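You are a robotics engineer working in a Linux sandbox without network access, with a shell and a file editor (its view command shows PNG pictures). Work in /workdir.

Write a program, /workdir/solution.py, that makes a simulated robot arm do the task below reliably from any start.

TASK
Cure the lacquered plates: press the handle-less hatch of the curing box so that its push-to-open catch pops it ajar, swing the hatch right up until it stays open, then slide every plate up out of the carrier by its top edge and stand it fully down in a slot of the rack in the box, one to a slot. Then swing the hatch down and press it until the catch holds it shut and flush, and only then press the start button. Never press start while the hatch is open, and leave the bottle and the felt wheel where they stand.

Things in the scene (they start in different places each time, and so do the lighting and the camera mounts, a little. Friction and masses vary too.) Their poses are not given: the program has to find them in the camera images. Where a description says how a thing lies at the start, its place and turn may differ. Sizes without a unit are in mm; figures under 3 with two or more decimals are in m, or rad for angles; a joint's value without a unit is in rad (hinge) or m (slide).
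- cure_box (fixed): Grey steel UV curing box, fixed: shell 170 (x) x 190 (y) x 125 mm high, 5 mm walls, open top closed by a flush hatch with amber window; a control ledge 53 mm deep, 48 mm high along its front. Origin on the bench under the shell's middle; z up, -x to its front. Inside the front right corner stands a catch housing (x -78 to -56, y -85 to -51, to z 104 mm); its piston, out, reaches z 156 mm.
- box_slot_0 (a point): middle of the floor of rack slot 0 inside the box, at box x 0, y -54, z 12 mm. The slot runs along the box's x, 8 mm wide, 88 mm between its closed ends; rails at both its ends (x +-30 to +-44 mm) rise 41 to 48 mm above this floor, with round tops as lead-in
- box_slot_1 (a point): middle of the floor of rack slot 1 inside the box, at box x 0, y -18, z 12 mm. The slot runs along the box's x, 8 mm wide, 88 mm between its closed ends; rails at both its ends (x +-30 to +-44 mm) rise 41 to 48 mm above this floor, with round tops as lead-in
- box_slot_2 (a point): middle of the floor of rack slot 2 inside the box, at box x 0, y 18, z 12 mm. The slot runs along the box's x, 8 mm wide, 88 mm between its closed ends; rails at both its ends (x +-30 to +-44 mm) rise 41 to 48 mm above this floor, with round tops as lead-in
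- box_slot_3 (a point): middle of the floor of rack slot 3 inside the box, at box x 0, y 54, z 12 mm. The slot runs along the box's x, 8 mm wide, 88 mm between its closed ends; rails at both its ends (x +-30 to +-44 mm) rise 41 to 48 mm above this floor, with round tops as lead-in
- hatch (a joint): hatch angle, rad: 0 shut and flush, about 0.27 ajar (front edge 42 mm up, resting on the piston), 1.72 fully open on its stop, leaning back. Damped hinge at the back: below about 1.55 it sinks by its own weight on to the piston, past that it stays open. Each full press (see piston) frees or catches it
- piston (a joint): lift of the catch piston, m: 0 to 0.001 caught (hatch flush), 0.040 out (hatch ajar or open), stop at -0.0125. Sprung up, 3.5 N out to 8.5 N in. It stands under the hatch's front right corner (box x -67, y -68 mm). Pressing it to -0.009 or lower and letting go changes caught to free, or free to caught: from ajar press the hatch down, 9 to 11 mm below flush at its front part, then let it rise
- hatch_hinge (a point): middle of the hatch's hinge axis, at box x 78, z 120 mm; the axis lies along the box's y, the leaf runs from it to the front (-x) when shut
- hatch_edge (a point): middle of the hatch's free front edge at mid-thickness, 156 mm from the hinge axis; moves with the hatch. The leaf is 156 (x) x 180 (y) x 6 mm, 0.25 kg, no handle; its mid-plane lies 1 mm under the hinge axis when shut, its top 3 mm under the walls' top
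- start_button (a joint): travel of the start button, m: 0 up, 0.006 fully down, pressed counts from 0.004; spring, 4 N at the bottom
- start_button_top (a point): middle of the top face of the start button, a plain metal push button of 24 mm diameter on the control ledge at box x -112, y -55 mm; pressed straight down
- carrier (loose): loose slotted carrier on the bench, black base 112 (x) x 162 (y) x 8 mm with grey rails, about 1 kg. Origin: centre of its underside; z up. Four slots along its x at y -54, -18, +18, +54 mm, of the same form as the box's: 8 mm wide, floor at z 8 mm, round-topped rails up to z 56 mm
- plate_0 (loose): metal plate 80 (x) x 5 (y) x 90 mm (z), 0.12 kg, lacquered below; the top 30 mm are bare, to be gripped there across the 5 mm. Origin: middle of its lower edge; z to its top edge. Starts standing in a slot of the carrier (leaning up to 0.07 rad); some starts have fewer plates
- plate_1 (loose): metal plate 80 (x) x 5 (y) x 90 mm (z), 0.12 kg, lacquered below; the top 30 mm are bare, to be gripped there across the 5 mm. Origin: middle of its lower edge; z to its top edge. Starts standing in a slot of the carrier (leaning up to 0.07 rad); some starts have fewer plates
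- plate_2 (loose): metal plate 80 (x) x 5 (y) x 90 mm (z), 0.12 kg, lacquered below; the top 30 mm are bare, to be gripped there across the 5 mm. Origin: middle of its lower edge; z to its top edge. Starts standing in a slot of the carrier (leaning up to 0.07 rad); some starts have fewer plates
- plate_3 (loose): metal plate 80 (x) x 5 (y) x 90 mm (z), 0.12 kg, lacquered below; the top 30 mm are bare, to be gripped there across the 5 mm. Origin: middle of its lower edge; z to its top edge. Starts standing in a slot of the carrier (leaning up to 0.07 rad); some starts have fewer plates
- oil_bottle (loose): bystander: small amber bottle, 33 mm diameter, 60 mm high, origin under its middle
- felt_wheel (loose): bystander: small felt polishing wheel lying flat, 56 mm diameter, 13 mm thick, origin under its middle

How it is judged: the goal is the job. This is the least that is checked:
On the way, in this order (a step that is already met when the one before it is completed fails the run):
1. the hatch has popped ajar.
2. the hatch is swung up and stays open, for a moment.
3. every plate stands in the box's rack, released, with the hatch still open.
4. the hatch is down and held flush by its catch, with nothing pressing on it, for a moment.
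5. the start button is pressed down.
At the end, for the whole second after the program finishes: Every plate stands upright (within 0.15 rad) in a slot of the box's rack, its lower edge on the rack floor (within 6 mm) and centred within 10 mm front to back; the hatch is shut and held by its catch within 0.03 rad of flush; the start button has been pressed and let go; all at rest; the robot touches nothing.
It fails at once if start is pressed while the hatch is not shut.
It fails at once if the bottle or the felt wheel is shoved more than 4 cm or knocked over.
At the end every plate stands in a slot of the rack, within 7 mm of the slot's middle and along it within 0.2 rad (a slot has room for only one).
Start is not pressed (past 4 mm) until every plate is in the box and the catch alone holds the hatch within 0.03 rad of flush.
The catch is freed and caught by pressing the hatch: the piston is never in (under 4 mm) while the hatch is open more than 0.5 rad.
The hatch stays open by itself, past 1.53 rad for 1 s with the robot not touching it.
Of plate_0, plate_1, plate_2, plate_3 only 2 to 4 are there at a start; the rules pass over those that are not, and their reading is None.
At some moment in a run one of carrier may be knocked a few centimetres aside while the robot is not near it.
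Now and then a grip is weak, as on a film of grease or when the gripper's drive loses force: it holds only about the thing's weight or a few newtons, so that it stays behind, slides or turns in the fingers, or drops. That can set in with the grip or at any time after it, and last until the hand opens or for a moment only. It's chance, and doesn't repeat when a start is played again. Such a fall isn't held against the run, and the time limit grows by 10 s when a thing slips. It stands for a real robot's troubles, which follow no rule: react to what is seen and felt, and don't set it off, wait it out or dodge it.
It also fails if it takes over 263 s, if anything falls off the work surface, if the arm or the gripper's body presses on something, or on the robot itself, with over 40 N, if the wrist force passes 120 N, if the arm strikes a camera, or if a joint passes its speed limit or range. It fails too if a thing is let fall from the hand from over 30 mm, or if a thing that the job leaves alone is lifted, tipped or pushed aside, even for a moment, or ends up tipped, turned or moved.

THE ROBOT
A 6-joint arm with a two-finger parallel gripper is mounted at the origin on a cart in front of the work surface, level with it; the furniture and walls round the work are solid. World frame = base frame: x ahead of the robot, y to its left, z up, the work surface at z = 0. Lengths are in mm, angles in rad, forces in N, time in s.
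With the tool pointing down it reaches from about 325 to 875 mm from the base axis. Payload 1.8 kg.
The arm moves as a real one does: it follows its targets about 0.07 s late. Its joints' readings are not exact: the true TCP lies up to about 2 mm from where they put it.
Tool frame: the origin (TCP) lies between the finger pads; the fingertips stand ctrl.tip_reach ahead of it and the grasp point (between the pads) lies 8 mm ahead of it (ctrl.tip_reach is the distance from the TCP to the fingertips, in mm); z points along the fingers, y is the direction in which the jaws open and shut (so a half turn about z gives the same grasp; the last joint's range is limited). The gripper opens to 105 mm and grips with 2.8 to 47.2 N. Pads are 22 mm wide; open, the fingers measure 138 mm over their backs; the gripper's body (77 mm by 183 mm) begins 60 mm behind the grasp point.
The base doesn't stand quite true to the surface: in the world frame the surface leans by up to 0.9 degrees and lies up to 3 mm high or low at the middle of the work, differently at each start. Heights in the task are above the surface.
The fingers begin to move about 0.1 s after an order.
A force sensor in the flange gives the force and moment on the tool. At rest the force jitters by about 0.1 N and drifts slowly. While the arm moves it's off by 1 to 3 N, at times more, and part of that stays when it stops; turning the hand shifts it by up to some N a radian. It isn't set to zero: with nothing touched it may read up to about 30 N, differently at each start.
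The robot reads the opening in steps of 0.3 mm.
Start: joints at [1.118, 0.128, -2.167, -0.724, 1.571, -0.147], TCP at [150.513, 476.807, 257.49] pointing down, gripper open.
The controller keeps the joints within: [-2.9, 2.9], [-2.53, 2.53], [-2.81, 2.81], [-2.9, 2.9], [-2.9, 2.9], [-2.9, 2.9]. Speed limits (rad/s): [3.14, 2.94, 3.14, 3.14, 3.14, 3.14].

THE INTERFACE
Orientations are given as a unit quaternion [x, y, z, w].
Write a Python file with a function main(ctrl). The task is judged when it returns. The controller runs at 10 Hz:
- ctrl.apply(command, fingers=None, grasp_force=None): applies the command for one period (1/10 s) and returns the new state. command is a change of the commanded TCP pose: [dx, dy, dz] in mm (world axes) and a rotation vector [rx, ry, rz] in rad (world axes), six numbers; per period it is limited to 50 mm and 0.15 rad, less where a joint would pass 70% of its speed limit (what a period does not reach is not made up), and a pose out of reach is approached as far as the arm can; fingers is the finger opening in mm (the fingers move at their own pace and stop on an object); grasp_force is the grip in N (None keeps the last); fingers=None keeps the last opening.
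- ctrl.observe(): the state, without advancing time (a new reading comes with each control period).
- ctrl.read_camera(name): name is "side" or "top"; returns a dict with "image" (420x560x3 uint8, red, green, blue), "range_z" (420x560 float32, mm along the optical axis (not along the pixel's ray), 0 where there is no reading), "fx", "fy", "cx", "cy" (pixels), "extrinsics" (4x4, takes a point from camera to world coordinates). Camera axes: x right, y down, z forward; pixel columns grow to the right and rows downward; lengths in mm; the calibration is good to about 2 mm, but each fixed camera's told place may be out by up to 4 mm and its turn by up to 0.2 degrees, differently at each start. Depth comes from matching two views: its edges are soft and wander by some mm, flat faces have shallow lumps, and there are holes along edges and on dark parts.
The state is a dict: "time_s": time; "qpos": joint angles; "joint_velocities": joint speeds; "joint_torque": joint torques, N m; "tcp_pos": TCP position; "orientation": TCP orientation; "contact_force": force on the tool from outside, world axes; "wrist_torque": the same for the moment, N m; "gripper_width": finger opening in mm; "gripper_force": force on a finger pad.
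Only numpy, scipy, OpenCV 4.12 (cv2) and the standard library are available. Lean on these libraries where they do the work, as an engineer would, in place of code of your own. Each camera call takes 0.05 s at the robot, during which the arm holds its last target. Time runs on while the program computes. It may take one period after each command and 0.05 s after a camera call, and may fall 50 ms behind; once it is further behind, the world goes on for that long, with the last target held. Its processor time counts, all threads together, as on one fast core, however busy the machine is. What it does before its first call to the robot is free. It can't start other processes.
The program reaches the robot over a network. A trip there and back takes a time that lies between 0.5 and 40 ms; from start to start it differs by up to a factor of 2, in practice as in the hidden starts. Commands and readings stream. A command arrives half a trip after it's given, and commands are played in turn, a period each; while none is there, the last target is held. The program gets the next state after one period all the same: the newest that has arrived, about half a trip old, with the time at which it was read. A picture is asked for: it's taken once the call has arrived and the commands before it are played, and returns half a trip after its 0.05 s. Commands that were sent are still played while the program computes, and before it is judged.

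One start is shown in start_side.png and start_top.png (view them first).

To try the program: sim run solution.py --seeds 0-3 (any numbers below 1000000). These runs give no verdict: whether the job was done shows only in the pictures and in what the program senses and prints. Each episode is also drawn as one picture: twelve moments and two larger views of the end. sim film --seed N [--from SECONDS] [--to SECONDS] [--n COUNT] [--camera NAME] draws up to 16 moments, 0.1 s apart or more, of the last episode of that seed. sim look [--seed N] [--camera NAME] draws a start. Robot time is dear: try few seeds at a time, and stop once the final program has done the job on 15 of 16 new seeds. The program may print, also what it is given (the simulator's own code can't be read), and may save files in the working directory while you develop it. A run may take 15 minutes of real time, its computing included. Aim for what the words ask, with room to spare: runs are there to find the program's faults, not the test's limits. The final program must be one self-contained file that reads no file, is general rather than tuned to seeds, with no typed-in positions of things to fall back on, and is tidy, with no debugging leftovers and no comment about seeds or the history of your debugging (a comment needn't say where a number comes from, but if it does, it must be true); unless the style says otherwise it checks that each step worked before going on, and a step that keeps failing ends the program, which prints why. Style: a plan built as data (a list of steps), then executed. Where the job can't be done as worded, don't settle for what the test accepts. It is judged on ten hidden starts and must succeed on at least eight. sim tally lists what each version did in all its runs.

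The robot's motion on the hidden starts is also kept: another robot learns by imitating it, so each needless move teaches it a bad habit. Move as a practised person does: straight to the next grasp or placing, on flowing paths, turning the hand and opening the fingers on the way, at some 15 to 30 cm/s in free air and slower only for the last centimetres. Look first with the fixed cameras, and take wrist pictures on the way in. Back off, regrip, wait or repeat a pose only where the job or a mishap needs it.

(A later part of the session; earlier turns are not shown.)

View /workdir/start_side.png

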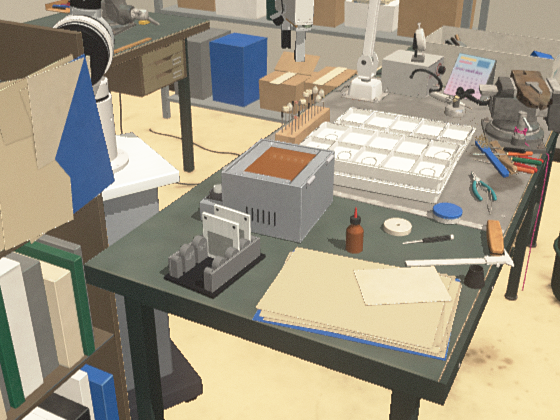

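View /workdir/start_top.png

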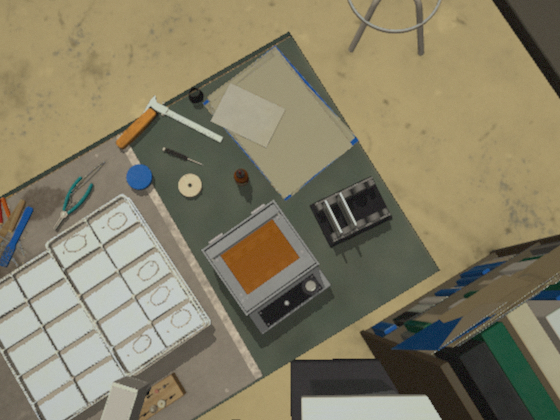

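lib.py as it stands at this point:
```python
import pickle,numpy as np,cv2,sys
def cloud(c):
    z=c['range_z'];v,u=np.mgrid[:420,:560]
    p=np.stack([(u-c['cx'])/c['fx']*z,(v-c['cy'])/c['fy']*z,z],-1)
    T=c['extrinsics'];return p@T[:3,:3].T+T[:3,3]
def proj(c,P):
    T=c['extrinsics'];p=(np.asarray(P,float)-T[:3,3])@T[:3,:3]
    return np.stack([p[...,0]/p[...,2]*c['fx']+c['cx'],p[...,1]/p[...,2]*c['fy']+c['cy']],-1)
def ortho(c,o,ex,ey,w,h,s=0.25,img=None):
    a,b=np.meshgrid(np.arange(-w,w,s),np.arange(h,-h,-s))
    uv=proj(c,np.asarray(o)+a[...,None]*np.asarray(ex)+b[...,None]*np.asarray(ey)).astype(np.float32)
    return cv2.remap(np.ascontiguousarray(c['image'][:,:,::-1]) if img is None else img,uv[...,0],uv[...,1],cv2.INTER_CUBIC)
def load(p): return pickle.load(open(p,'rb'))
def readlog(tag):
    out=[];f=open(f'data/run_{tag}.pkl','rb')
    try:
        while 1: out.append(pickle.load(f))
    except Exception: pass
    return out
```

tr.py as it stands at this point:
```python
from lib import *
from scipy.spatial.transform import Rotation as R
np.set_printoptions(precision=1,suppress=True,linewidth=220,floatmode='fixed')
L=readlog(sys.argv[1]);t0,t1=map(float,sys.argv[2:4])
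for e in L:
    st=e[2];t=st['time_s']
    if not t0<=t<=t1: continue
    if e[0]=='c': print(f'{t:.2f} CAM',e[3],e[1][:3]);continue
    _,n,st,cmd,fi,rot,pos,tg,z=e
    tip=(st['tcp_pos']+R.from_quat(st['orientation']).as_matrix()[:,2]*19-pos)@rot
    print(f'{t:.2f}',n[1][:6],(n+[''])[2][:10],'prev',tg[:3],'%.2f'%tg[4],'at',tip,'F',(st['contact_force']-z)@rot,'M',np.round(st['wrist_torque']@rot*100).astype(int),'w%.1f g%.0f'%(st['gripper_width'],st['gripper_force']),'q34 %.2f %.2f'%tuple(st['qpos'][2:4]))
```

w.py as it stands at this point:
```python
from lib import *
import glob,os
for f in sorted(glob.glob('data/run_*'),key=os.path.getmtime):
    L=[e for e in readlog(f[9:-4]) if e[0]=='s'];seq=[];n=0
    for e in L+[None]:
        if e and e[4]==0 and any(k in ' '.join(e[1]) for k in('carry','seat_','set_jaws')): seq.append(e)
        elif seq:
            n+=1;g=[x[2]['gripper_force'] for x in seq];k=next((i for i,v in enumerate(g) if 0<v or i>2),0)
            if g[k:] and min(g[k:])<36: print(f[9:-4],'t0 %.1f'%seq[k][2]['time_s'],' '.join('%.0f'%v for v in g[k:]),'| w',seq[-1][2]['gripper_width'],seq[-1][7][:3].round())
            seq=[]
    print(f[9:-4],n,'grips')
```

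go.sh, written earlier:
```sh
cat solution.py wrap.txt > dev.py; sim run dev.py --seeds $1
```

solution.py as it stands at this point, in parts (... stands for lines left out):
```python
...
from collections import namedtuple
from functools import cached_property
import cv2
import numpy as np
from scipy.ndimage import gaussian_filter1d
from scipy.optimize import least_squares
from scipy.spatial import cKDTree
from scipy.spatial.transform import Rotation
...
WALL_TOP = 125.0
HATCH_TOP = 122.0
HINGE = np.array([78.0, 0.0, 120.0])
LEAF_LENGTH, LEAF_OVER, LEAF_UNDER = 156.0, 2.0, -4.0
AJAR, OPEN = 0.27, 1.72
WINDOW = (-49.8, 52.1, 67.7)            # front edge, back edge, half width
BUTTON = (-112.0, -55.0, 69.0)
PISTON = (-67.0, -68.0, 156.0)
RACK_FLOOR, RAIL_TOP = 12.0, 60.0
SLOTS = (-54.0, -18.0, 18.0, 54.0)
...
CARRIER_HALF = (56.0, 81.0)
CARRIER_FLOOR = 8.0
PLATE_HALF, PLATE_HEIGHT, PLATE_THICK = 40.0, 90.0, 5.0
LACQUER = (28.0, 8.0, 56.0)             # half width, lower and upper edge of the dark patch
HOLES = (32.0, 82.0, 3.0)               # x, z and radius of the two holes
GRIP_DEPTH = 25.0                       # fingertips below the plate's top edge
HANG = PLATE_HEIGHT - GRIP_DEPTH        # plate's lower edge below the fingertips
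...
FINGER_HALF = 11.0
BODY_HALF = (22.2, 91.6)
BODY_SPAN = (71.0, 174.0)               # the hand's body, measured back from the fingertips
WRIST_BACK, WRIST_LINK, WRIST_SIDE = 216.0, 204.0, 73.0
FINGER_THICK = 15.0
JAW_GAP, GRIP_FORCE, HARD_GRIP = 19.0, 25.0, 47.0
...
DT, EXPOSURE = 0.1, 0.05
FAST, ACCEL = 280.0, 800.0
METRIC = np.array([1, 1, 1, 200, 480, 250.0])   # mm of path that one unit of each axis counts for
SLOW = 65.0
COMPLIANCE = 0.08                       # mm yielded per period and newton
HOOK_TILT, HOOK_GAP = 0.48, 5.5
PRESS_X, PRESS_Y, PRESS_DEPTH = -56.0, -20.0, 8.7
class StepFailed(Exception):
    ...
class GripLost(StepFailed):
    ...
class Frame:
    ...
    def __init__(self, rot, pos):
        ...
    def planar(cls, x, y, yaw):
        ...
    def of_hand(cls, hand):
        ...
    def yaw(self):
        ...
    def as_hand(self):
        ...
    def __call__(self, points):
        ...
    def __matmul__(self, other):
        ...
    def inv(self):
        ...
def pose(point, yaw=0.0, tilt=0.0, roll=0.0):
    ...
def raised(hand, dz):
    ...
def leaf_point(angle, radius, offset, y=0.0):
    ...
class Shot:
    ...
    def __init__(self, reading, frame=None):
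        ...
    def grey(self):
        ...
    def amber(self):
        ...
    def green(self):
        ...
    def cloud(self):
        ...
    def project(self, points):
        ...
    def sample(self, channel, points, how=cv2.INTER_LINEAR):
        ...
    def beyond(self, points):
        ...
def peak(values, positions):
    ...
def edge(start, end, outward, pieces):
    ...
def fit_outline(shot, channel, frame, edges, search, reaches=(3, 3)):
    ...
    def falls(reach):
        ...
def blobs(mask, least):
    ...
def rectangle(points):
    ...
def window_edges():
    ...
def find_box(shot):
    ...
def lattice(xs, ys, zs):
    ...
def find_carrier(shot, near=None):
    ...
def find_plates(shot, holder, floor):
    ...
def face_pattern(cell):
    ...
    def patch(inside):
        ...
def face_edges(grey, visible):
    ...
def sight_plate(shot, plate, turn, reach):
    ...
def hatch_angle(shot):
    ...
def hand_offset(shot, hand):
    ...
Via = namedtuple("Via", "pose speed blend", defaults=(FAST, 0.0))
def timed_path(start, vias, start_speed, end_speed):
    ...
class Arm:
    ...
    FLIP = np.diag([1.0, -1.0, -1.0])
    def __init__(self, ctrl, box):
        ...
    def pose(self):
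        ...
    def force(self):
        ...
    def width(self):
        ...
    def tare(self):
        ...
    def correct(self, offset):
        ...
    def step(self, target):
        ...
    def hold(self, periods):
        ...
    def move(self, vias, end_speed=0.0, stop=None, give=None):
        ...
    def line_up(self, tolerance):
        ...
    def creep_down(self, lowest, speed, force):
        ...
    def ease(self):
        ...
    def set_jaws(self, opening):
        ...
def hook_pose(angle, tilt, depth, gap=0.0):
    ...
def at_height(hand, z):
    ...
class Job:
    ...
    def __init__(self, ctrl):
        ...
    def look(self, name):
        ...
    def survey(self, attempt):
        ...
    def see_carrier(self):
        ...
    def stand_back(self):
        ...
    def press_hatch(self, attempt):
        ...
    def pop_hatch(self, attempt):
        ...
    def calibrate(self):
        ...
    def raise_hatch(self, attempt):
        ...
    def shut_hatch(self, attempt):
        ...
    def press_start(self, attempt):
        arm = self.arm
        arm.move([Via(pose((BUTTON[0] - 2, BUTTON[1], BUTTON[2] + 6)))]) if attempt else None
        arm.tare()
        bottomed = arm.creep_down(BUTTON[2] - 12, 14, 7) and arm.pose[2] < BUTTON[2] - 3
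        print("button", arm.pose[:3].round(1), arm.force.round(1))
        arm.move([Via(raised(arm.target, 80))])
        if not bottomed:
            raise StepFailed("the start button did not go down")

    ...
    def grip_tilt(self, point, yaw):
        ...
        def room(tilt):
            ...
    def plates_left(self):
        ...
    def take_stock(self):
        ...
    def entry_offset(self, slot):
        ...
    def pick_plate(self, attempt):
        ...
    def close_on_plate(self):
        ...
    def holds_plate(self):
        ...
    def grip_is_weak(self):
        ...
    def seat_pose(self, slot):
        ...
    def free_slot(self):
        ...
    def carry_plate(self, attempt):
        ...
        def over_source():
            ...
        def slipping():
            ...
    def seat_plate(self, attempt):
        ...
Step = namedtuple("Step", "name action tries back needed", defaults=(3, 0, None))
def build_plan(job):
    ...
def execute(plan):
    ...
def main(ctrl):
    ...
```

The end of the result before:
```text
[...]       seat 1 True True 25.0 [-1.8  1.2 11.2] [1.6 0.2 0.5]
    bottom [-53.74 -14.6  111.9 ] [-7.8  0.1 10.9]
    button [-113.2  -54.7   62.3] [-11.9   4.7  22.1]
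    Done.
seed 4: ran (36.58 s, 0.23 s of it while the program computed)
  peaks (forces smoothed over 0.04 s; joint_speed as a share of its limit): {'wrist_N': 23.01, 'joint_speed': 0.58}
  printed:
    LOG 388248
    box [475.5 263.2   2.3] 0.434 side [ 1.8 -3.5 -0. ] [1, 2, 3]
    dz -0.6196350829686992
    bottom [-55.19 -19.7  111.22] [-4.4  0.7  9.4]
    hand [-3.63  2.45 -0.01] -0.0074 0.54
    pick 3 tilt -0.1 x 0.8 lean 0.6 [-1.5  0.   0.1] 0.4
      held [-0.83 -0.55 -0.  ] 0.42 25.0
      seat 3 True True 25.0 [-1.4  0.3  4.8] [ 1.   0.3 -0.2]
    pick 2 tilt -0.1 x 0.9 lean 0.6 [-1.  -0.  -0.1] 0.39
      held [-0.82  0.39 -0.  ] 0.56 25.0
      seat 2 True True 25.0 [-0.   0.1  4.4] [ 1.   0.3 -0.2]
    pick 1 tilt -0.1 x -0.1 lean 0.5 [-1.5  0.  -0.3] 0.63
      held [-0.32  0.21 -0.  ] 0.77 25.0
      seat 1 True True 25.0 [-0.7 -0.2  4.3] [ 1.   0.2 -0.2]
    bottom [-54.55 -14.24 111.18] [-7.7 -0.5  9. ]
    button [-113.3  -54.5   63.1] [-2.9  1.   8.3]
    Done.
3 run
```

```bash
cd /workdir; cat > f.py <<'E'
from lib import *
import glob,os
for f in sorted(glob.glob('data/run_*'),key=os.path.getmtime):
    L=[e for e in readlog(f[9:-4]) if e[0]=='s'];d={}
    for e in L:
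        k=[n for n in e[1] if n not in('execute',)][-1];d[k]=max(d.get(k,0),np.linalg.norm(e[2]['contact_force']-e[8]))
    print(f[9:-4],{k[:9]:round(v) for k,v in d.items()},'q3 %.2f q4 %.2f'%tuple(np.min([e[2]['qpos'][2:4] for e in L],0)),'waits',sum('line_up' in e[1] for e in L))
E
python3 f.py; python3 tr.py 353126 5 8.2 | cut -c1-150; python3 w.py; ls -t pics | head -3
```

```bash
cd /workdir; cp pics/$(ls -t pics | grep '_2.png' | head -1) b.png
```

View /workdir/b.png

```text
353126 {'pop_hatch': 13, 'raise_hat': 4, 'pick_plat': 3, 'carry_pla': 3, 'seat_plat': 17, 'shut_hatc': 15, 'press_sta': 37} q3 -2.67 q4 -2.39 waits 2
388248 {'pop_hatch': 12, 'raise_hat': 4, 'pick_plat': 5, 'carry_pla': 4, 'seat_plat': 15, 'shut_hatc': 14, 'press_sta': 25} q3 -2.71 q4 -2.38 waits 3
354952 {'pop_hatch': 13, 'raise_hat': 4, 'pick_plat': 4, 'carry_pla': 4, 'seat_plat': 19, 'shut_hatc': 12, 'press_sta': 36} q3 -2.75 q4 -2.51 waits 4
5.07 move pop_hatch prev [-91.4 -20.0 163.7] 0.48 at [-90.9 -20.6 165.1] F [-0.0 -1.3  2.9] M [-3 30 -3] w0.6 g0 q34 -2.67 -2.31
5.14 CAM side ['look', 'pop_hatch', 'execute']
5.24 move raise_hatc prev [-91.7 -20.0 157.2] 0.48 at [-92.1 -20.2 156.6] F [0.1 0.0 0.2] M [-3 29 -3] w0.6 g0 q34 -2.67 -2.35
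5.34 move raise_hatc prev [-88.8 -20.0 151.6] 0.48 at [-89.8 -20.9 154.6] F [-0.7  0.3  0.6] M [-2 30 -3] w0.6 g0 q34 -2.66 -2.37
5.44 move raise_hatc prev [-85.1 -20.0 144.5] 0.48 at [-85.3 -22.3 146.7] F [-0.1 -0.1  0.8] M [-2 29 -3] w0.6 g0 q34 -2.65 -2.38
5.54 move raise_hatc prev [-81.5 -20.0 137.5] 0.48 at [-81.9 -22.3 137.2] F [ 0.3 -0.4 -2.2] M [-3 33 -3] w0.6 g0 q34 -2.63 -2.39
5.64 move raise_hatc prev [-78.1 -20.0 137.0] 0.48 at [-78.7 -21.3 135.8] F [-0.4 -0.4 -0.8] M [-4 31 -3] w0.6 g0 q34 -2.62 -2.38
5.74 move raise_hatc prev [-75.2 -20.0 145.8] 0.48 at [-76.5 -20.5 141.2] F [-1.7  1.0 -0.9] M [-2 59 -2] w0.6 g1 q34 -2.61 -2.33
5.84 move raise_hatc prev [-72.1 -20.0 155.3] 0.48 at [-72.7 -20.6 153.3] F [-2.8  0.2 -1.7] M [-3 65 -3] w0.6 g1 q34 -2.61 -2.28
5.94 move raise_hatc prev [-68.6 -20.0 164.9] 0.48 at [-68.6 -20.6 164.1] F [-0.2  0.6 -2.2] M [ 0 51 -1] w0.6 g1 q34 -2.60 -2.22
6.04 move raise_hatc prev [-63.8 -20.0 176.2] 0.48 at [-63.7 -20.7 174.4] F [-2.0 -0.1 -1.5] M [ 0 56 -1] w0.6 g1 q34 -2.59 -2.14
6.14 move raise_hatc prev [-57.0 -20.0 189.1] 0.48 at [-56.9 -20.7 186.3] F [-1.8 -0.1 -1.9] M [ 4 53  3] w0.6 g1 q34 -2.56 -2.05
6.24 move raise_hatc prev [-49.6 -20.0 200.3] 0.46 at [-49.5 -20.8 197.4] F [-2.1  1.7 -0.8] M [11 53  4] w0.6 g1 q34 -2.53 -1.92
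6.34 move raise_hatc prev [-42.9 -20.0 208.1] 0.42 at [-42.3 -20.9 206.1] F [-4.1  0.9 -0.1] M [ 6 70  2] w0.6 g1 q34 -2.49 -1.78
6.44 move raise_hatc prev [-34.8 -20.0 216.3] 0.38 at [-33.9 -21.0 215.1] F [-3.3  0.4 -0.1] M [ 3 62  1] w0.6 g1 q34 -2.44 -1.63
6.54 move raise_hatc prev [-25.8 -20.0 224.1] 0.34 at [-24.4 -21.1 223.8] F [-3.1  0.5 -0.0] M [ 1 53  0] w0.6 g1 q34 -2.37 -1.48
6.64 move raise_hatc prev [-16.1 -20.0 231.2] 0.29 at [-14.5 -21.2 231.0] F [-1.8  0.8  0.6] M [-2 45  0] w0.6 g1 q34 -2.31 -1.34
6.74 move raise_hatc prev [ -5.9 -20.0 237.4] 0.25 at [ -4.1 -21.2 236.8] F [-1.4  0.2  0.2] M [-2 38  0] w0.6 g1 q34 -2.24 -1.21
6.84 move raise_hatc prev [  4.7 -20.0 242.7] 0.21 at [  6.6 -21.2 241.6] F [-1.6  0.5 -1.1] M [-2 31 -1] w0.6 g1 q34 -2.17 -1.09
6.94 move raise_hatc prev [ 15.8 -20.0 247.2] 0.16 at [ 17.6 -21.3 247.9] F [-0.8  0.3 -1.9] M [-4 23 -2] w0.6 g0 q34 -2.09 -0.98
7.04 move raise_hatc prev [ 27.1 -20.0 251.0] 0.12 at [ 29.3 -21.4 254.4] F [-1.1 -0.9 -1.7] M [-4 19 -2] w0.6 g0 q34 -2.01 -0.87
7.14 move raise_hatc prev [ 38.6 -20.0 254.2] 0.08 at [ 41.0 -21.4 257.8] F [-0.1 -0.2 -2.6] M [-3 15 -1] w0.6 g0 q34 -1.93 -0.77
7.24 move raise_hatc prev [ 50.7 -20.0 256.6] 0.04 at [ 53.5 -21.4 260.0] F [ 0.0 -0.2 -2.0] M [-4  9 -2] w0.6 g0 q34 -1.85 -0.67
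7.34 move raise_hatc prev [ 63.0 -20.0 257.7] 0.01 at [ 66.0 -21.5 260.8] F [-0.6 -0.4 -0.6] M [-3  5 -2] w0.6 g0 q34 -1.78 -0.61
7.44 move raise_hatc prev [ 74.4 -20.0 257.7] 0.00 at [ 76.2 -21.5 259.6] F [ 0.3  0.1 -1.0] M [-3 -6 -1] w0.6 g0 q34 -1.74 -0.59
7.52 CAM side ['look', 'raise_hatch', 'execute']
7.59 CAM top ['look', 'see_carrier', 'raise_hatch']
7.69 move pick_plate prev [ 78.5 -20.0 257.6] 0.00 at [ 78.9 -20.6 257.1] F [-0.2 -0.2 -1.1] M [-5 -1 -1] w0.6 g0 q34 -1.73 -0.57
7.79 move pick_plate prev [ 75.1 -21.9 257.3] 0.00 at [ 76.5 -20.2 256.5] F [ 0.7 -0.3 -0.2] M [ -5 -12  -2] w8.1 g0 q34 -1.73 -0.57
7.89 move pick_plate prev [ 65.4 -27.3 256.1] -0.00 at [ 64.9 -22.9 253.6] F [ 0.4  0.7 -0.0] M [ 2 -6 -1] w17.6 g0 q34 -1.77 -0.59
7.99 move pick_plate prev [ 50.0 -37.7 253.3] -0.00 at [ 49.7 -33.5 251.9] F [-0.3  1.6 -0.5] M [ 2 -3 -1] w18.7 g0 q34 -1.82 -0.61
8.09 move pick_plate prev [ 32.2 -54.9 246.9] -0.01 at [ 33.1 -51.1 247.2] F [ 0.4  0.8 -0.4] M [ 0  2 -1] w19.0 g0 q34 -1.87 -0.64
8.19 move pick_plate prev [ 18.7 -75.7 237.5] -0.02 at [ 20.1 -72.4 239.1] F [-0.4  0.0 -1.4] M [-3 -3 -2] w19.0 g0 q34 -1.91 -0.66
353126 t0 10.3 25 25 25 25 25 25 25 25 25 25 25 25 25 25 25 25 25 25 25 25 25 25 25 25 25 25 25 25 25 25 25 25 25 25 25 25 25 | w 5.022 [-0. 54. 74.]
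353126 t0 17.7 25 25 25 25 25 25 25 25 25 22 22 22 22 22 22 22 22 22 22 22 22 22 22 22 22 22 22 22 22 22 22 22 22 22 22 22 22 | w 5.022 [ 0. 18. 74.]
353126 t0 25.0 25 25 25 25 25 25 25 25 25 25 25 25 25 25 25 25 25 25 25 25 25 25 25 25 25 25 25 25 25 25 25 25 25 25 25 25 25 | w 5.022 [ -0. -18.  75.]
353126 3 grips
388248 t0 10.2 25 25 25 25 25 25 25 25 25 25 25 25 25 25 25 25 25 25 25 25 25 25 25 25 25 25 25 25 25 25 25 25 25 25 25 25 | w 5.022 [ 0. 54. 74.]
388248 t0 17.1 25 25 25 25 25 25 25 25 25 25 25 25 25 25 25 25 25 25 25 25 25 25 25 25 25 25 25 25 25 25 25 25 25 25 25 25 | w 5.022 [-0. 18. 74.]
388248 t0 24.1 25 25 25 25 25 25 25 25 25 25 25 25 25 25 25 25 25 25 25 25 25 25 25 25 25 25 25 25 25 25 25 25 25 25 25 25 | w 5.022 [  0. -18.  74.]
388248 3 grips
354952 t0 10.1 25 25 25 25 25 25 25 25 25 25 25 25 25 25 25 25 25 25 25 25 25 25 25 25 25 25 25 25 25 25 25 25 25 25 25 25 25 | w 5.022 [ 0. 54. 73.]
354952 t0 17.1 25 25 25 25 25 25 25 25 25 25 25 25 25 25 25 25 25 25 25 25 25 25 25 25 25 25 25 25 25 25 25 25 25 25 25 25 25 | w 5.022 [ 0. 18. 73.]
354952 t0 24.2 25 25 25 25 25 25 25 25 25 25 25 25 25 25 25 25 25 25 25 25 25 25 25 25 25 25 25 25 25 25 25 25 25 25 25 25 25 | w 5.022 [  0. -18.  73.]
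354952 t0 31.3 25 25 25 25 25 25 25 25 25 25 25 25 25 25 25 25 25 25 25 25 25 25 25 25 25 25 25 25 25 25 25 25 25 25 25 25 25 | w 5.022 [ -0. -54.  73.]
354952 4 grips
film_26_4.png
film_26_3.png
film_26_2.png
```

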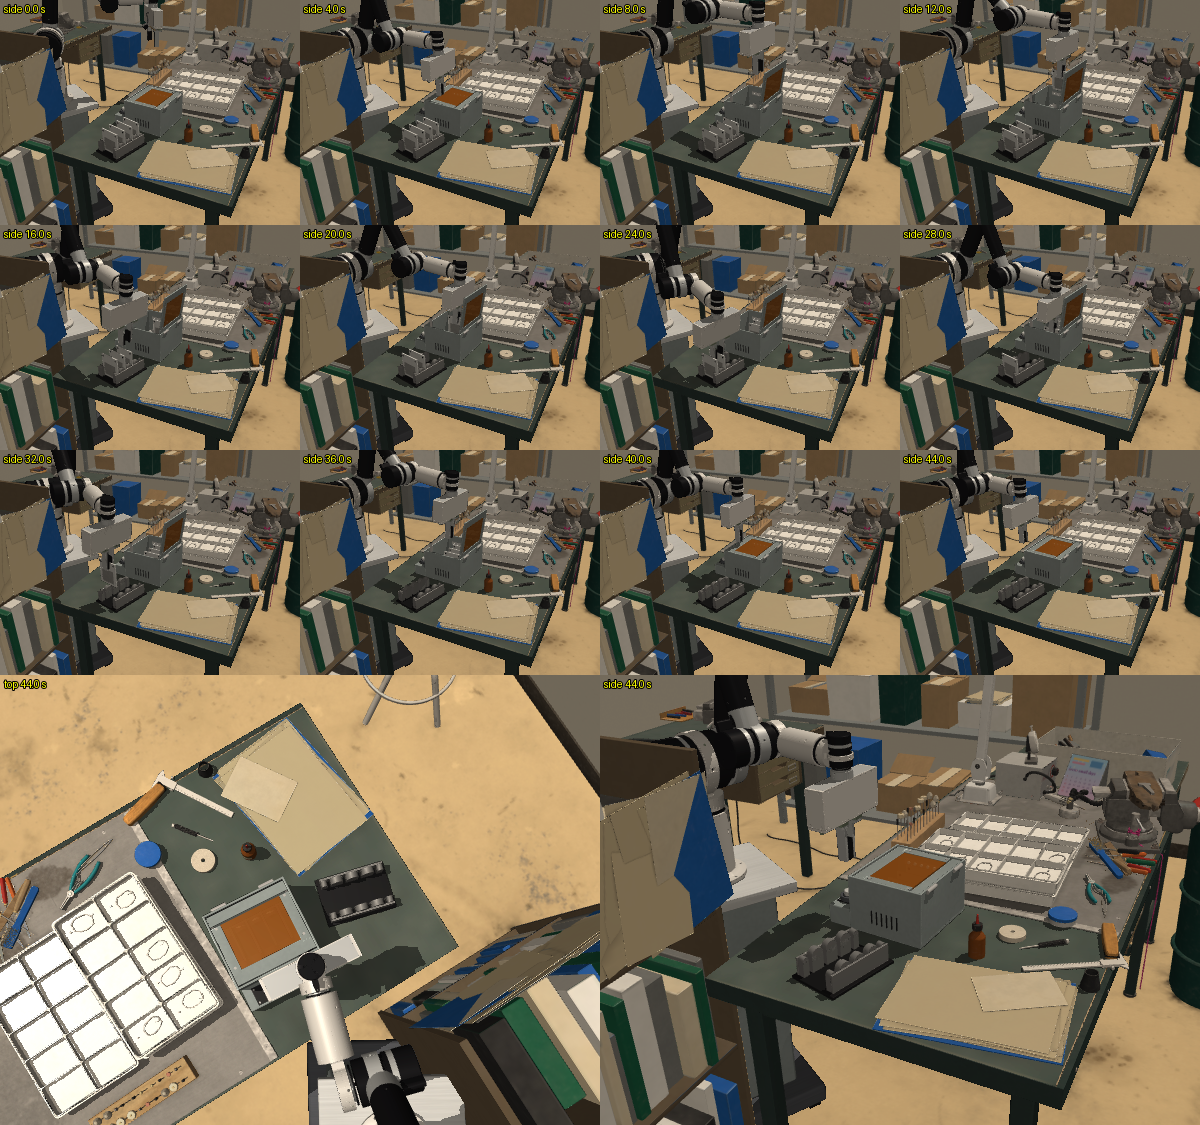

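```bash
cd /workdir; sed -i 's/-20.0, 8.7/-20.0, 8.2/' solution.py; python3 - <<'E'
s=open('solution.py').read()
s=s.replace('''        bottomed = arm.creep_down(BUTTON[2] - 12, 14, 7) and''','''        arm.move([Via(at_height(arm.target, BUTTON[2] - 3), 35)], end_speed=10, stop=lambda: arm.force[2] > 7)
        bottomed = arm.creep_down(BUTTON[2] - 12, 8, 7) and''')
open('solution.py','w').write(s)
s=open('w.py').read().replace('<36','<24');open('w.py','w').write(s)
E
sh go.sh 5-12 | grep -v "drawn, pic\|printed\|dz\|bottom"; python3 w.py; python3 f.py
```

```text
seed 5: ran (49.35 s, 0.28 s of it while the program computed)
  peaks (forces smoothed over 0.04 s; joint_speed as a share of its limit): {'wrist_N': 21.55, 'joint_speed': 0.55}
    LOG 350153
    box [490.6 274.9  -3.8] 0.48 side [-9.3  3.8  0.1] [0, 1, 2, 3]
    hand [-0.66  0.44 -0.  ] -0.0065 0.16
    pick 3 tilt -0.1 x -0.3 lean -0.0 [-2.1  0.  -0. ] 0.39
      held [-1.06  0.36 -0.  ] 0.47 25.0
      seat 3 True True 25.0 [-2.4 -0.7 14.7] [ 2.2  0.3 -0.5]
    pick 2 tilt -0.1 x -0.1 lean 0.4 [-2.8  0.  -0.4] 0.41
      held [-1.77  0.4  -0.  ] 0.63 25.0
      seat 2 True True 25.0 [-3.2 -0.6 14.8] [ 2.3  0.3 -0.4]
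    pick 1 tilt -0.1 x -0.2 lean 0.8 [ 6.1  0.  24.1] 0.23
    grip plate 3: the plate is not where it was
    KNOCK [ 29.1 -25.4   0. ] -0.03
    stock [0, 1] [2, 3]
    pick 1 tilt -0.1 x -2.9 lean -3.9 [-3.  -0.  -0.8] 0.37
      WEAK 31.1083 [ -7. -79. 217.] 11.0
      held [-0.36 -1.57 -0.  ] 0.76 47.0
      seat 1 True True 47.0 [-1.1 -0.5 13.5] [0.5 0.5 2.5]
    pick 0 tilt -0.1 x -4.9 lean 1.5 [-4.1  0.  -2.5] 0.62
      held [-0.32  0.56 -0.  ] 0.58 25.0
      seat 0 True True 25.0 [-1.   0.6  5.7] [ 1.8  0.1 -1. ]
    button [-113.1  -54.5   62.6] [-6.7  3.7 14.5]
    Done.
seed 6: ran (43.34 s, 0.22 s of it while the program computed)
  peaks (forces smoothed over 0.04 s; joint_speed as a share of its limit): {'wrist_N': 17.53, 'joint_speed': 0.51}
    LOG 373638
    box [514.1 247.9   4.4] 0.501 side [10.8  1.2 -0.1] [0, 2, 3]
    hand [-0.67 -1.49 -0.  ] -0.0028 0.2
    pick 3 tilt -0.1 x 1.3 lean -0.5 [ 4.4  0.  -9.7] 0.51
    grip plate 1: the plate is not where it was
    KNOCK [10.4 17.1  0. ] -0.0
    stock [0, 2, 3] []
    pick 3 tilt -0.1 x 1.2 lean 5.2 [-1.   0.   1.2] 0.39
      held [-2.2 -1.1 -0. ] 0.58 25.0
      seat 3 True True 25.0 [-2.  -0.  12.6] [2.  0.2 0.8]
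    pick 2 tilt -0.1 x 1.0 lean 1.1 [-1.1  0.   1. ] 0.52
      WEAK 22.6083 [  -8. -104.  219.] 10.1
      held [-1.53 -4.59 -0.  ] 0.83 47.0
      SLID
      seat 2 True True 47.0 [-1.9  0.9  9.5] [1.4 0.1 0.3]
    pick 0 tilt -0.1 x 1.6 lean -0.7 [-0.5  0.   2.5] 0.77
      WEAK 28.5833 [ -14. -261.   82.] 9.8
    carry plate 3: the plate stayed behind
    pick 0 tilt -0.1 x 1.6 lean -0.7 [-1.6  0.   1.3] 0.58
      held [-2.87 -1.37 -0.  ] 0.8 25.0
      seat 1 True True 25.0 [-0.  -0.1  3.7] [1.1 0.2 1.2]
    button [-113.1  -54.6   63.1] [-0.8  3.4  9.1]
    Done.
seed 7: ran (38.08 s, 0.23 s of it while the program computed)
  peaks (forces smoothed over 0.04 s; joint_speed as a share of its limit): {'wrist_N': 21.63, 'joint_speed': 0.53}
    LOG 366228
    box [5.117e+02 2.803e+02 3.000e-01] 0.47 side [-4.4  0.7 -0. ] [0, 1, 2]
    hand [ 0.33 -0.17  0.  ] -0.0024 0.15
    pick 2 tilt -0.1 x 1.0 lean 0.4 [ 0.1 -0.   0.5] 0.35
      WEAK 10.2417 [ -34. -209.   75.] 7.1
    carry plate 1: the grip went weak, so the plate was set down and gripped again
      held [-1.48 -0.24 -0.  ] 0.5 25.0
      seat 3 True True 25.0 [-2.1 -1.1 11.8] [1.8 0.3 0.6]
    KNOCK [-25.3  23.5   0. ] 0.02
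    pick 1 tilt -0.1 x 0.6 lean -2.3 [ 1.5 -0.   2. ] 0.35
      held [-0.57 -0.32 -0.  ] 0.72 24.9
      seat 2 True True 25.0 [-2.3  0.1 10.9] [1.6 0.6 0.4]
    pick 0 tilt -0.1 x 2.0 lean -0.7 [-0.4  0.   0.1] 0.73
      held [-1.29 -0.4  -0.  ] 0.73 25.0
      seat 1 True True 25.0 [-2.6 -0.  12. ] [1.7 0.2 0.5]
    button [-113.1  -54.5   62.6] [-7.3  4.8 16.7]
    Done.
seed 8: ran (36.88 s, 0.22 s of it while the program computed)
  peaks (forces smoothed over 0.04 s; joint_speed as a share of its limit): {'wrist_N': 24.22, 'joint_speed': 0.61}
    LOG 356041
    box [461.1 256.8  -2.3] 0.536 side [-1.8  0.5  0. ] [0, 2, 3]
    hand [-1.5  -0.57 -0.  ] -0.0064 0.2
    pick 3 tilt -0.1 x 0.5 lean 0.5 [-1.1  0.   1.4] 0.4
      WEAK 10.925 [  -7. -169.  200.] 11.1
      WEAK 11.025 [  -7. -157.  213.] 10.6
      held [-2.32 -1.83 -0.  ] 0.55 47.0
      seat 3 True True 47.0 [-0.9  0.5  5.1] [0.4 0.3 2.4]
    pick 2 tilt -0.1 x 0.9 lean 0.2 [-1.   0.   1.6] 0.51
      held [-1.44  2.28 -0.  ] 0.74 25.0
      seat 2 True True 25.0 [-3.8 -0.1 16.7] [ 2.1  0.1 -0.6]
    pick 0 tilt -0.1 x -0.1 lean 0.7 [0.1 0.  1.7] 0.75
      held [-0.48  1.31 -0.  ] 0.78 25.0
      seat 1 True True 25.0 [-4.   0.3 17.8] [ 2.  -0.  -0.6]
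    KNOCK [34.9 19.   0. ] 0.04
    button [-113.   -54.5   62.7] [-8.5  5.  19.8]
    Done.
seed 9: ran (36.98 s, 0.23 s of it while the program computed)
  peaks (forces smoothed over 0.04 s; joint_speed as a share of its limit): {'wrist_N': 24.46, 'joint_speed': 0.57}
    LOG 360392
    box [475.1 283.5  -1.7] 0.47 side [-9.7 -1.5  0.1] [1, 2, 3]
    hand [ 5.03 -0.63  0.02] -0.0058 0.16
    pick 3 tilt -0.1 x -0.0 lean -0.3 [0.2 0.  0. ] 0.43
      held [-1.17  0.31 -0.  ] 0.49 25.0
      seat 3 True True 25.0 [-1.4 -0.2  4. ] [1.1 0.4 0.1]
    pick 2 tilt -0.1 x 0.2 lean 0.3 [ 0.1  0.  -0.1] 0.44
      held [-1.36  1.1  -0.  ] 0.7 25.0
      seat 2 True True 25.0 [-1.4  0.1  7.5] [1.2 0.3 0.1]
    pick 1 tilt -0.1 x -0.0 lean 0.2 [-0.1  0.  -0.4] 0.65
      held [-1.28 -0.08 -0.  ] 0.82 25.0
      seat 1 True True 25.0 [-0.3  1.1  7.8] [1.2 0.3 0.1]
    button [-113.   -54.4   62.7] [-7.4  5.8 19.4]
    Done.
seed 10: ran (37.14 s, 0.22 s of it while the program computed)
  peaks (forces smoothed over 0.04 s; joint_speed as a share of its limit): {'wrist_N': 20.1, 'joint_speed': 0.56}
    LOG 376762
    box [482.1 244.1  -0.6] 0.569 side [-10.1   7.4   0.1] [0, 1, 2]
    hand [0.66 0.79 0.  ] -0.006 0.11
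    pick 2 tilt -0.1 x 0.1 lean -0.6 [ 0.2  0.  -1.4] 0.34
      held [-1.37  0.56 -0.  ] 0.52 25.0
      seat 3 True True 25.0 [-2.3  0.2 11.1] [1.8 0.2 0.5]
    pick 1 tilt -0.1 x 0.8 lean -0.4 [ 0.3  0.  -1.2] 0.36
      held [-0.94  0.06 -0.  ] 0.71 25.0
      seat 2 True True 25.0 [-2.3  0.7 11. ] [1.9 0.  0.5]
    pick 0 tilt -0.1 x 0.2 lean -0.2 [-0.6  0.  -2.3] 0.6
      held [-1.11 -0.16 -0.  ] 0.71 25.0
      seat 1 True True 25.0 [-2.3  0.2 10.3] [ 1.8 -0.1  0.5]
    button [-113.   -54.7   62.4] [-4.5  4.5 13.1]
    Done.
seed 11: ran (44.61 s, 0.43 s of it while the program computed)
  peaks (forces smoothed over 0.04 s; joint_speed as a share of its limit): {'wrist_N': 19.27, 'joint_speed': 0.56}
    LOG 343651
    box [479.2 258.4  -2.8] 0.555 side [ 6.9 -1.1  0. ] [0, 1, 2, 3]
    hand [-5.41  2.03 -0.02] -0.0051 0.2
    pick 3 tilt -0.1 x 0.8 lean 1.1 [-2.3  0.   0.5] 0.38
      held [-2.21  2.4  -0.  ] 0.62 25.0
      seat 3 True True 25.0 [-0.5  0.2  4.9] [ 1.   0.4 -0. ]
    pick 2 tilt -0.1 x -1.2 lean 0.6 [-1.8  0.   0.2] 0.4
      held [-1.2   1.25 -0.  ] 0.71 25.0
      seat 2 True True 25.0 [-0.6  0.6  4.2] [1.1 0.4 0. ]
    pick 1 tilt -0.1 x -1.3 lean 0.6 [-2.1  0.   0.6] 0.39
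      held [-1.48  1.38 -0.  ] 0.7 25.0
      seat 1 True True 25.0 [-0.1  0.7  4.4] [1.2 0.3 0.1]
    KNOCK [ 3.7 25.3  0. ] -0.01
    pick 0 tilt -0.1 x 0.7 lean 5.7 [-3.8  0.  -0.5] 0.59
      held [-1.02  1.94 -0.  ] 0.54 25.0
      seat 0 True True 25.0 [-3.3  0.4 15.5] [ 2.5 -0.1 -0.1]
    button [-113.2  -54.7   62.2] [-5.   1.5 10.1]
    Done.
seed 12: ran (36.28 s, 0.28 s of it while the program computed)
  peaks (forces smoothed over 0.04 s; joint_speed as a share of its limit): {'wrist_N': 14.84, 'joint_speed': 0.59}
    LOG 341368
    box [469.4 270.5  -1.7] 0.549 side [-4.2 -2.2 -0. ] [1, 2, 3]
    hand [0.68 2.1  0.  ] -0.0077 0.24
    pick 3 tilt -0.1 x 0.5 lean 0.3 [-0.7  0.   1.3] 0.37
      held [-0.76 -0.23 -0.  ] 0.7 25.0
      seat 3 True True 25.0 [-2.3 -0.7  8.5] [1.2 0.6 0.1]
    KNOCK [18.  8.  0.] -0.0
    pick 2 tilt -0.1 x -0.1 lean 2.5 [-1.7 -0.  -0.2] 0.38
      held [-0.3  -0.36 -0.  ] 0.82 25.0
      seat 2 True True 25.0 [-2.   0.4  8.1] [1.3 0.5 0.1]
    pick 1 tilt -0.1 x 0.3 lean 1.5 [-2.   0.  -0.5] 0.68
      held [-0.88 -0.39 -0.  ] 0.81 25.0
      seat 1 True True 25.0 [-1.7 -0.3  8.8] [1.4 0.4 0.2]
    button [-113.1  -54.6   62.3] [-3.7  2.5 11.6]
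    Done.
8 run
353126 t0 17.7 25 25 25 25 25 25 25 25 25 22 22 22 22 22 22 22 22 22 22 22 22 22 22 22 22 22 22 22 22 22 22 22 22 22 22 22 22 | w 5.022 [ 0. 18. 74.]
353126 3 grips
388248 3 grips
354952 4 grips
366228 t0 10.0 25 25 7 7 7 7 7 | w 5.022 [ -34. -209.   75.]
366228 4 grips
356041 t0 10.0 25 25 25 25 25 25 25 25 25 11 11 47 47 47 47 47 47 47 47 47 47 47 47 47 47 47 47 47 47 47 47 47 | w 4.742999999999999 [-0. 54. 79.]
356041 3 grips
350153 t0 29.4 25 25 25 25 25 25 25 25 25 25 25 25 25 25 25 25 25 11 47 47 47 47 47 47 47 47 47 47 47 47 47 47 47 47 | w 4.742999999999999 [ -0. -18.  79.]
350153 4 grips
373638 t0 21.3 25 25 25 25 25 25 25 25 25 25 25 25 25 10 47 47 47 47 47 47 47 47 47 47 47 47 47 47 47 47 47 47 47 47 47 | w 4.742999999999999 [ 0. 18. 79.]
373638 t0 28.3 25 25 25 10 9 0 | w 0.8370000000000001 [ -12. -262.   93.]
373638 4 grips
376762 3 grips
360392 3 grips
341368 3 grips
343651 t0 31.8 0 25 25 25 25 25 25 25 25 25 25 25 25 25 25 25 25 25 25 25 25 25 25 25 25 25 25 25 25 25 25 25 25 25 25 25 25 | w 5.022 [ -0. -54.  72.]
343651 4 grips
353126 {'pop_hatch': 13, 'raise_hat': 4, 'pick_plat': 3, 'carry_pla': 3, 'seat_plat': 17, 'shut_hatc': 15, 'press_sta': 37} q3 -2.67 q4 -2.39 waits 2
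388248 {'pop_hatch': 12, 'raise_hat': 4, 'pick_plat': 5, 'carry_pla': 4, 'seat_plat': 15, 'shut_hatc': 14, 'press_sta': 25} q3 -2.71 q4 -2.38 waits 3
354952 {'pop_hatch': 13, 'raise_hat': 4, 'pick_plat': 4, 'carry_pla': 4, 'seat_plat': 19, 'shut_hatc': 12, 'press_sta': 36} q3 -2.75 q4 -2.51 waits 4
366228 {'pop_hatch': 13, 'raise_hat': 3, 'pick_plat': 4, 'carry_pla': 3, 'seat_plat': 16, 'shut_hatc': 12, 'press_sta': 22} q3 -2.61 q4 -2.30 waits 3
356041 {'pop_hatch': 12, 'raise_hat': 4, 'pick_plat': 6, 'carry_pla': 4, 'seat_plat': 22, 'shut_hatc': 14, 'press_sta': 25} q3 -2.76 q4 -2.48 waits 3
350153 {'pop_hatch': 12, 'raise_hat': 5, 'pick_plat': 7, 'carry_pla': 5, 'seat_plat': 18, 'shut_hatc': 14, 'press_sta': 22} q3 -2.67 q4 -2.35 waits 3
373638 {'pop_hatch': 13, 'raise_hat': 5, 'pick_plat': 15, 'carry_pla': 5, 'seat_plat': 16, 'shut_hatc': 14, 'press_sta': 19} q3 -2.62 q4 -2.24 waits 3
376762 {'pop_hatch': 13, 'raise_hat': 5, 'pick_plat': 4, 'carry_pla': 4, 'seat_plat': 16, 'shut_hatc': 14, 'press_sta': 22} q3 -2.73 q4 -2.37 waits 3
360392 {'pop_hatch': 13, 'raise_hat': 5, 'pick_plat': 4, 'carry_pla': 4, 'seat_plat': 17, 'shut_hatc': 15, 'press_sta': 25} q3 -2.70 q4 -2.39 waits 3
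341368 {'pop_hatch': 13, 'raise_hat': 5, 'pick_plat': 3, 'carry_pla': 4, 'seat_plat': 16, 'shut_hatc': 14, 'press_sta': 16} q3 -2.73 q4 -2.46 waits 3
343651 {'pop_hatch': 12, 'raise_hat': 3, 'pick_plat': 5, 'carry_pla': 4, 'seat_plat': 20, 'shut_hatc': 15, 'press_sta': 16} q3 -2.70 q4 -2.38 waits 4
```

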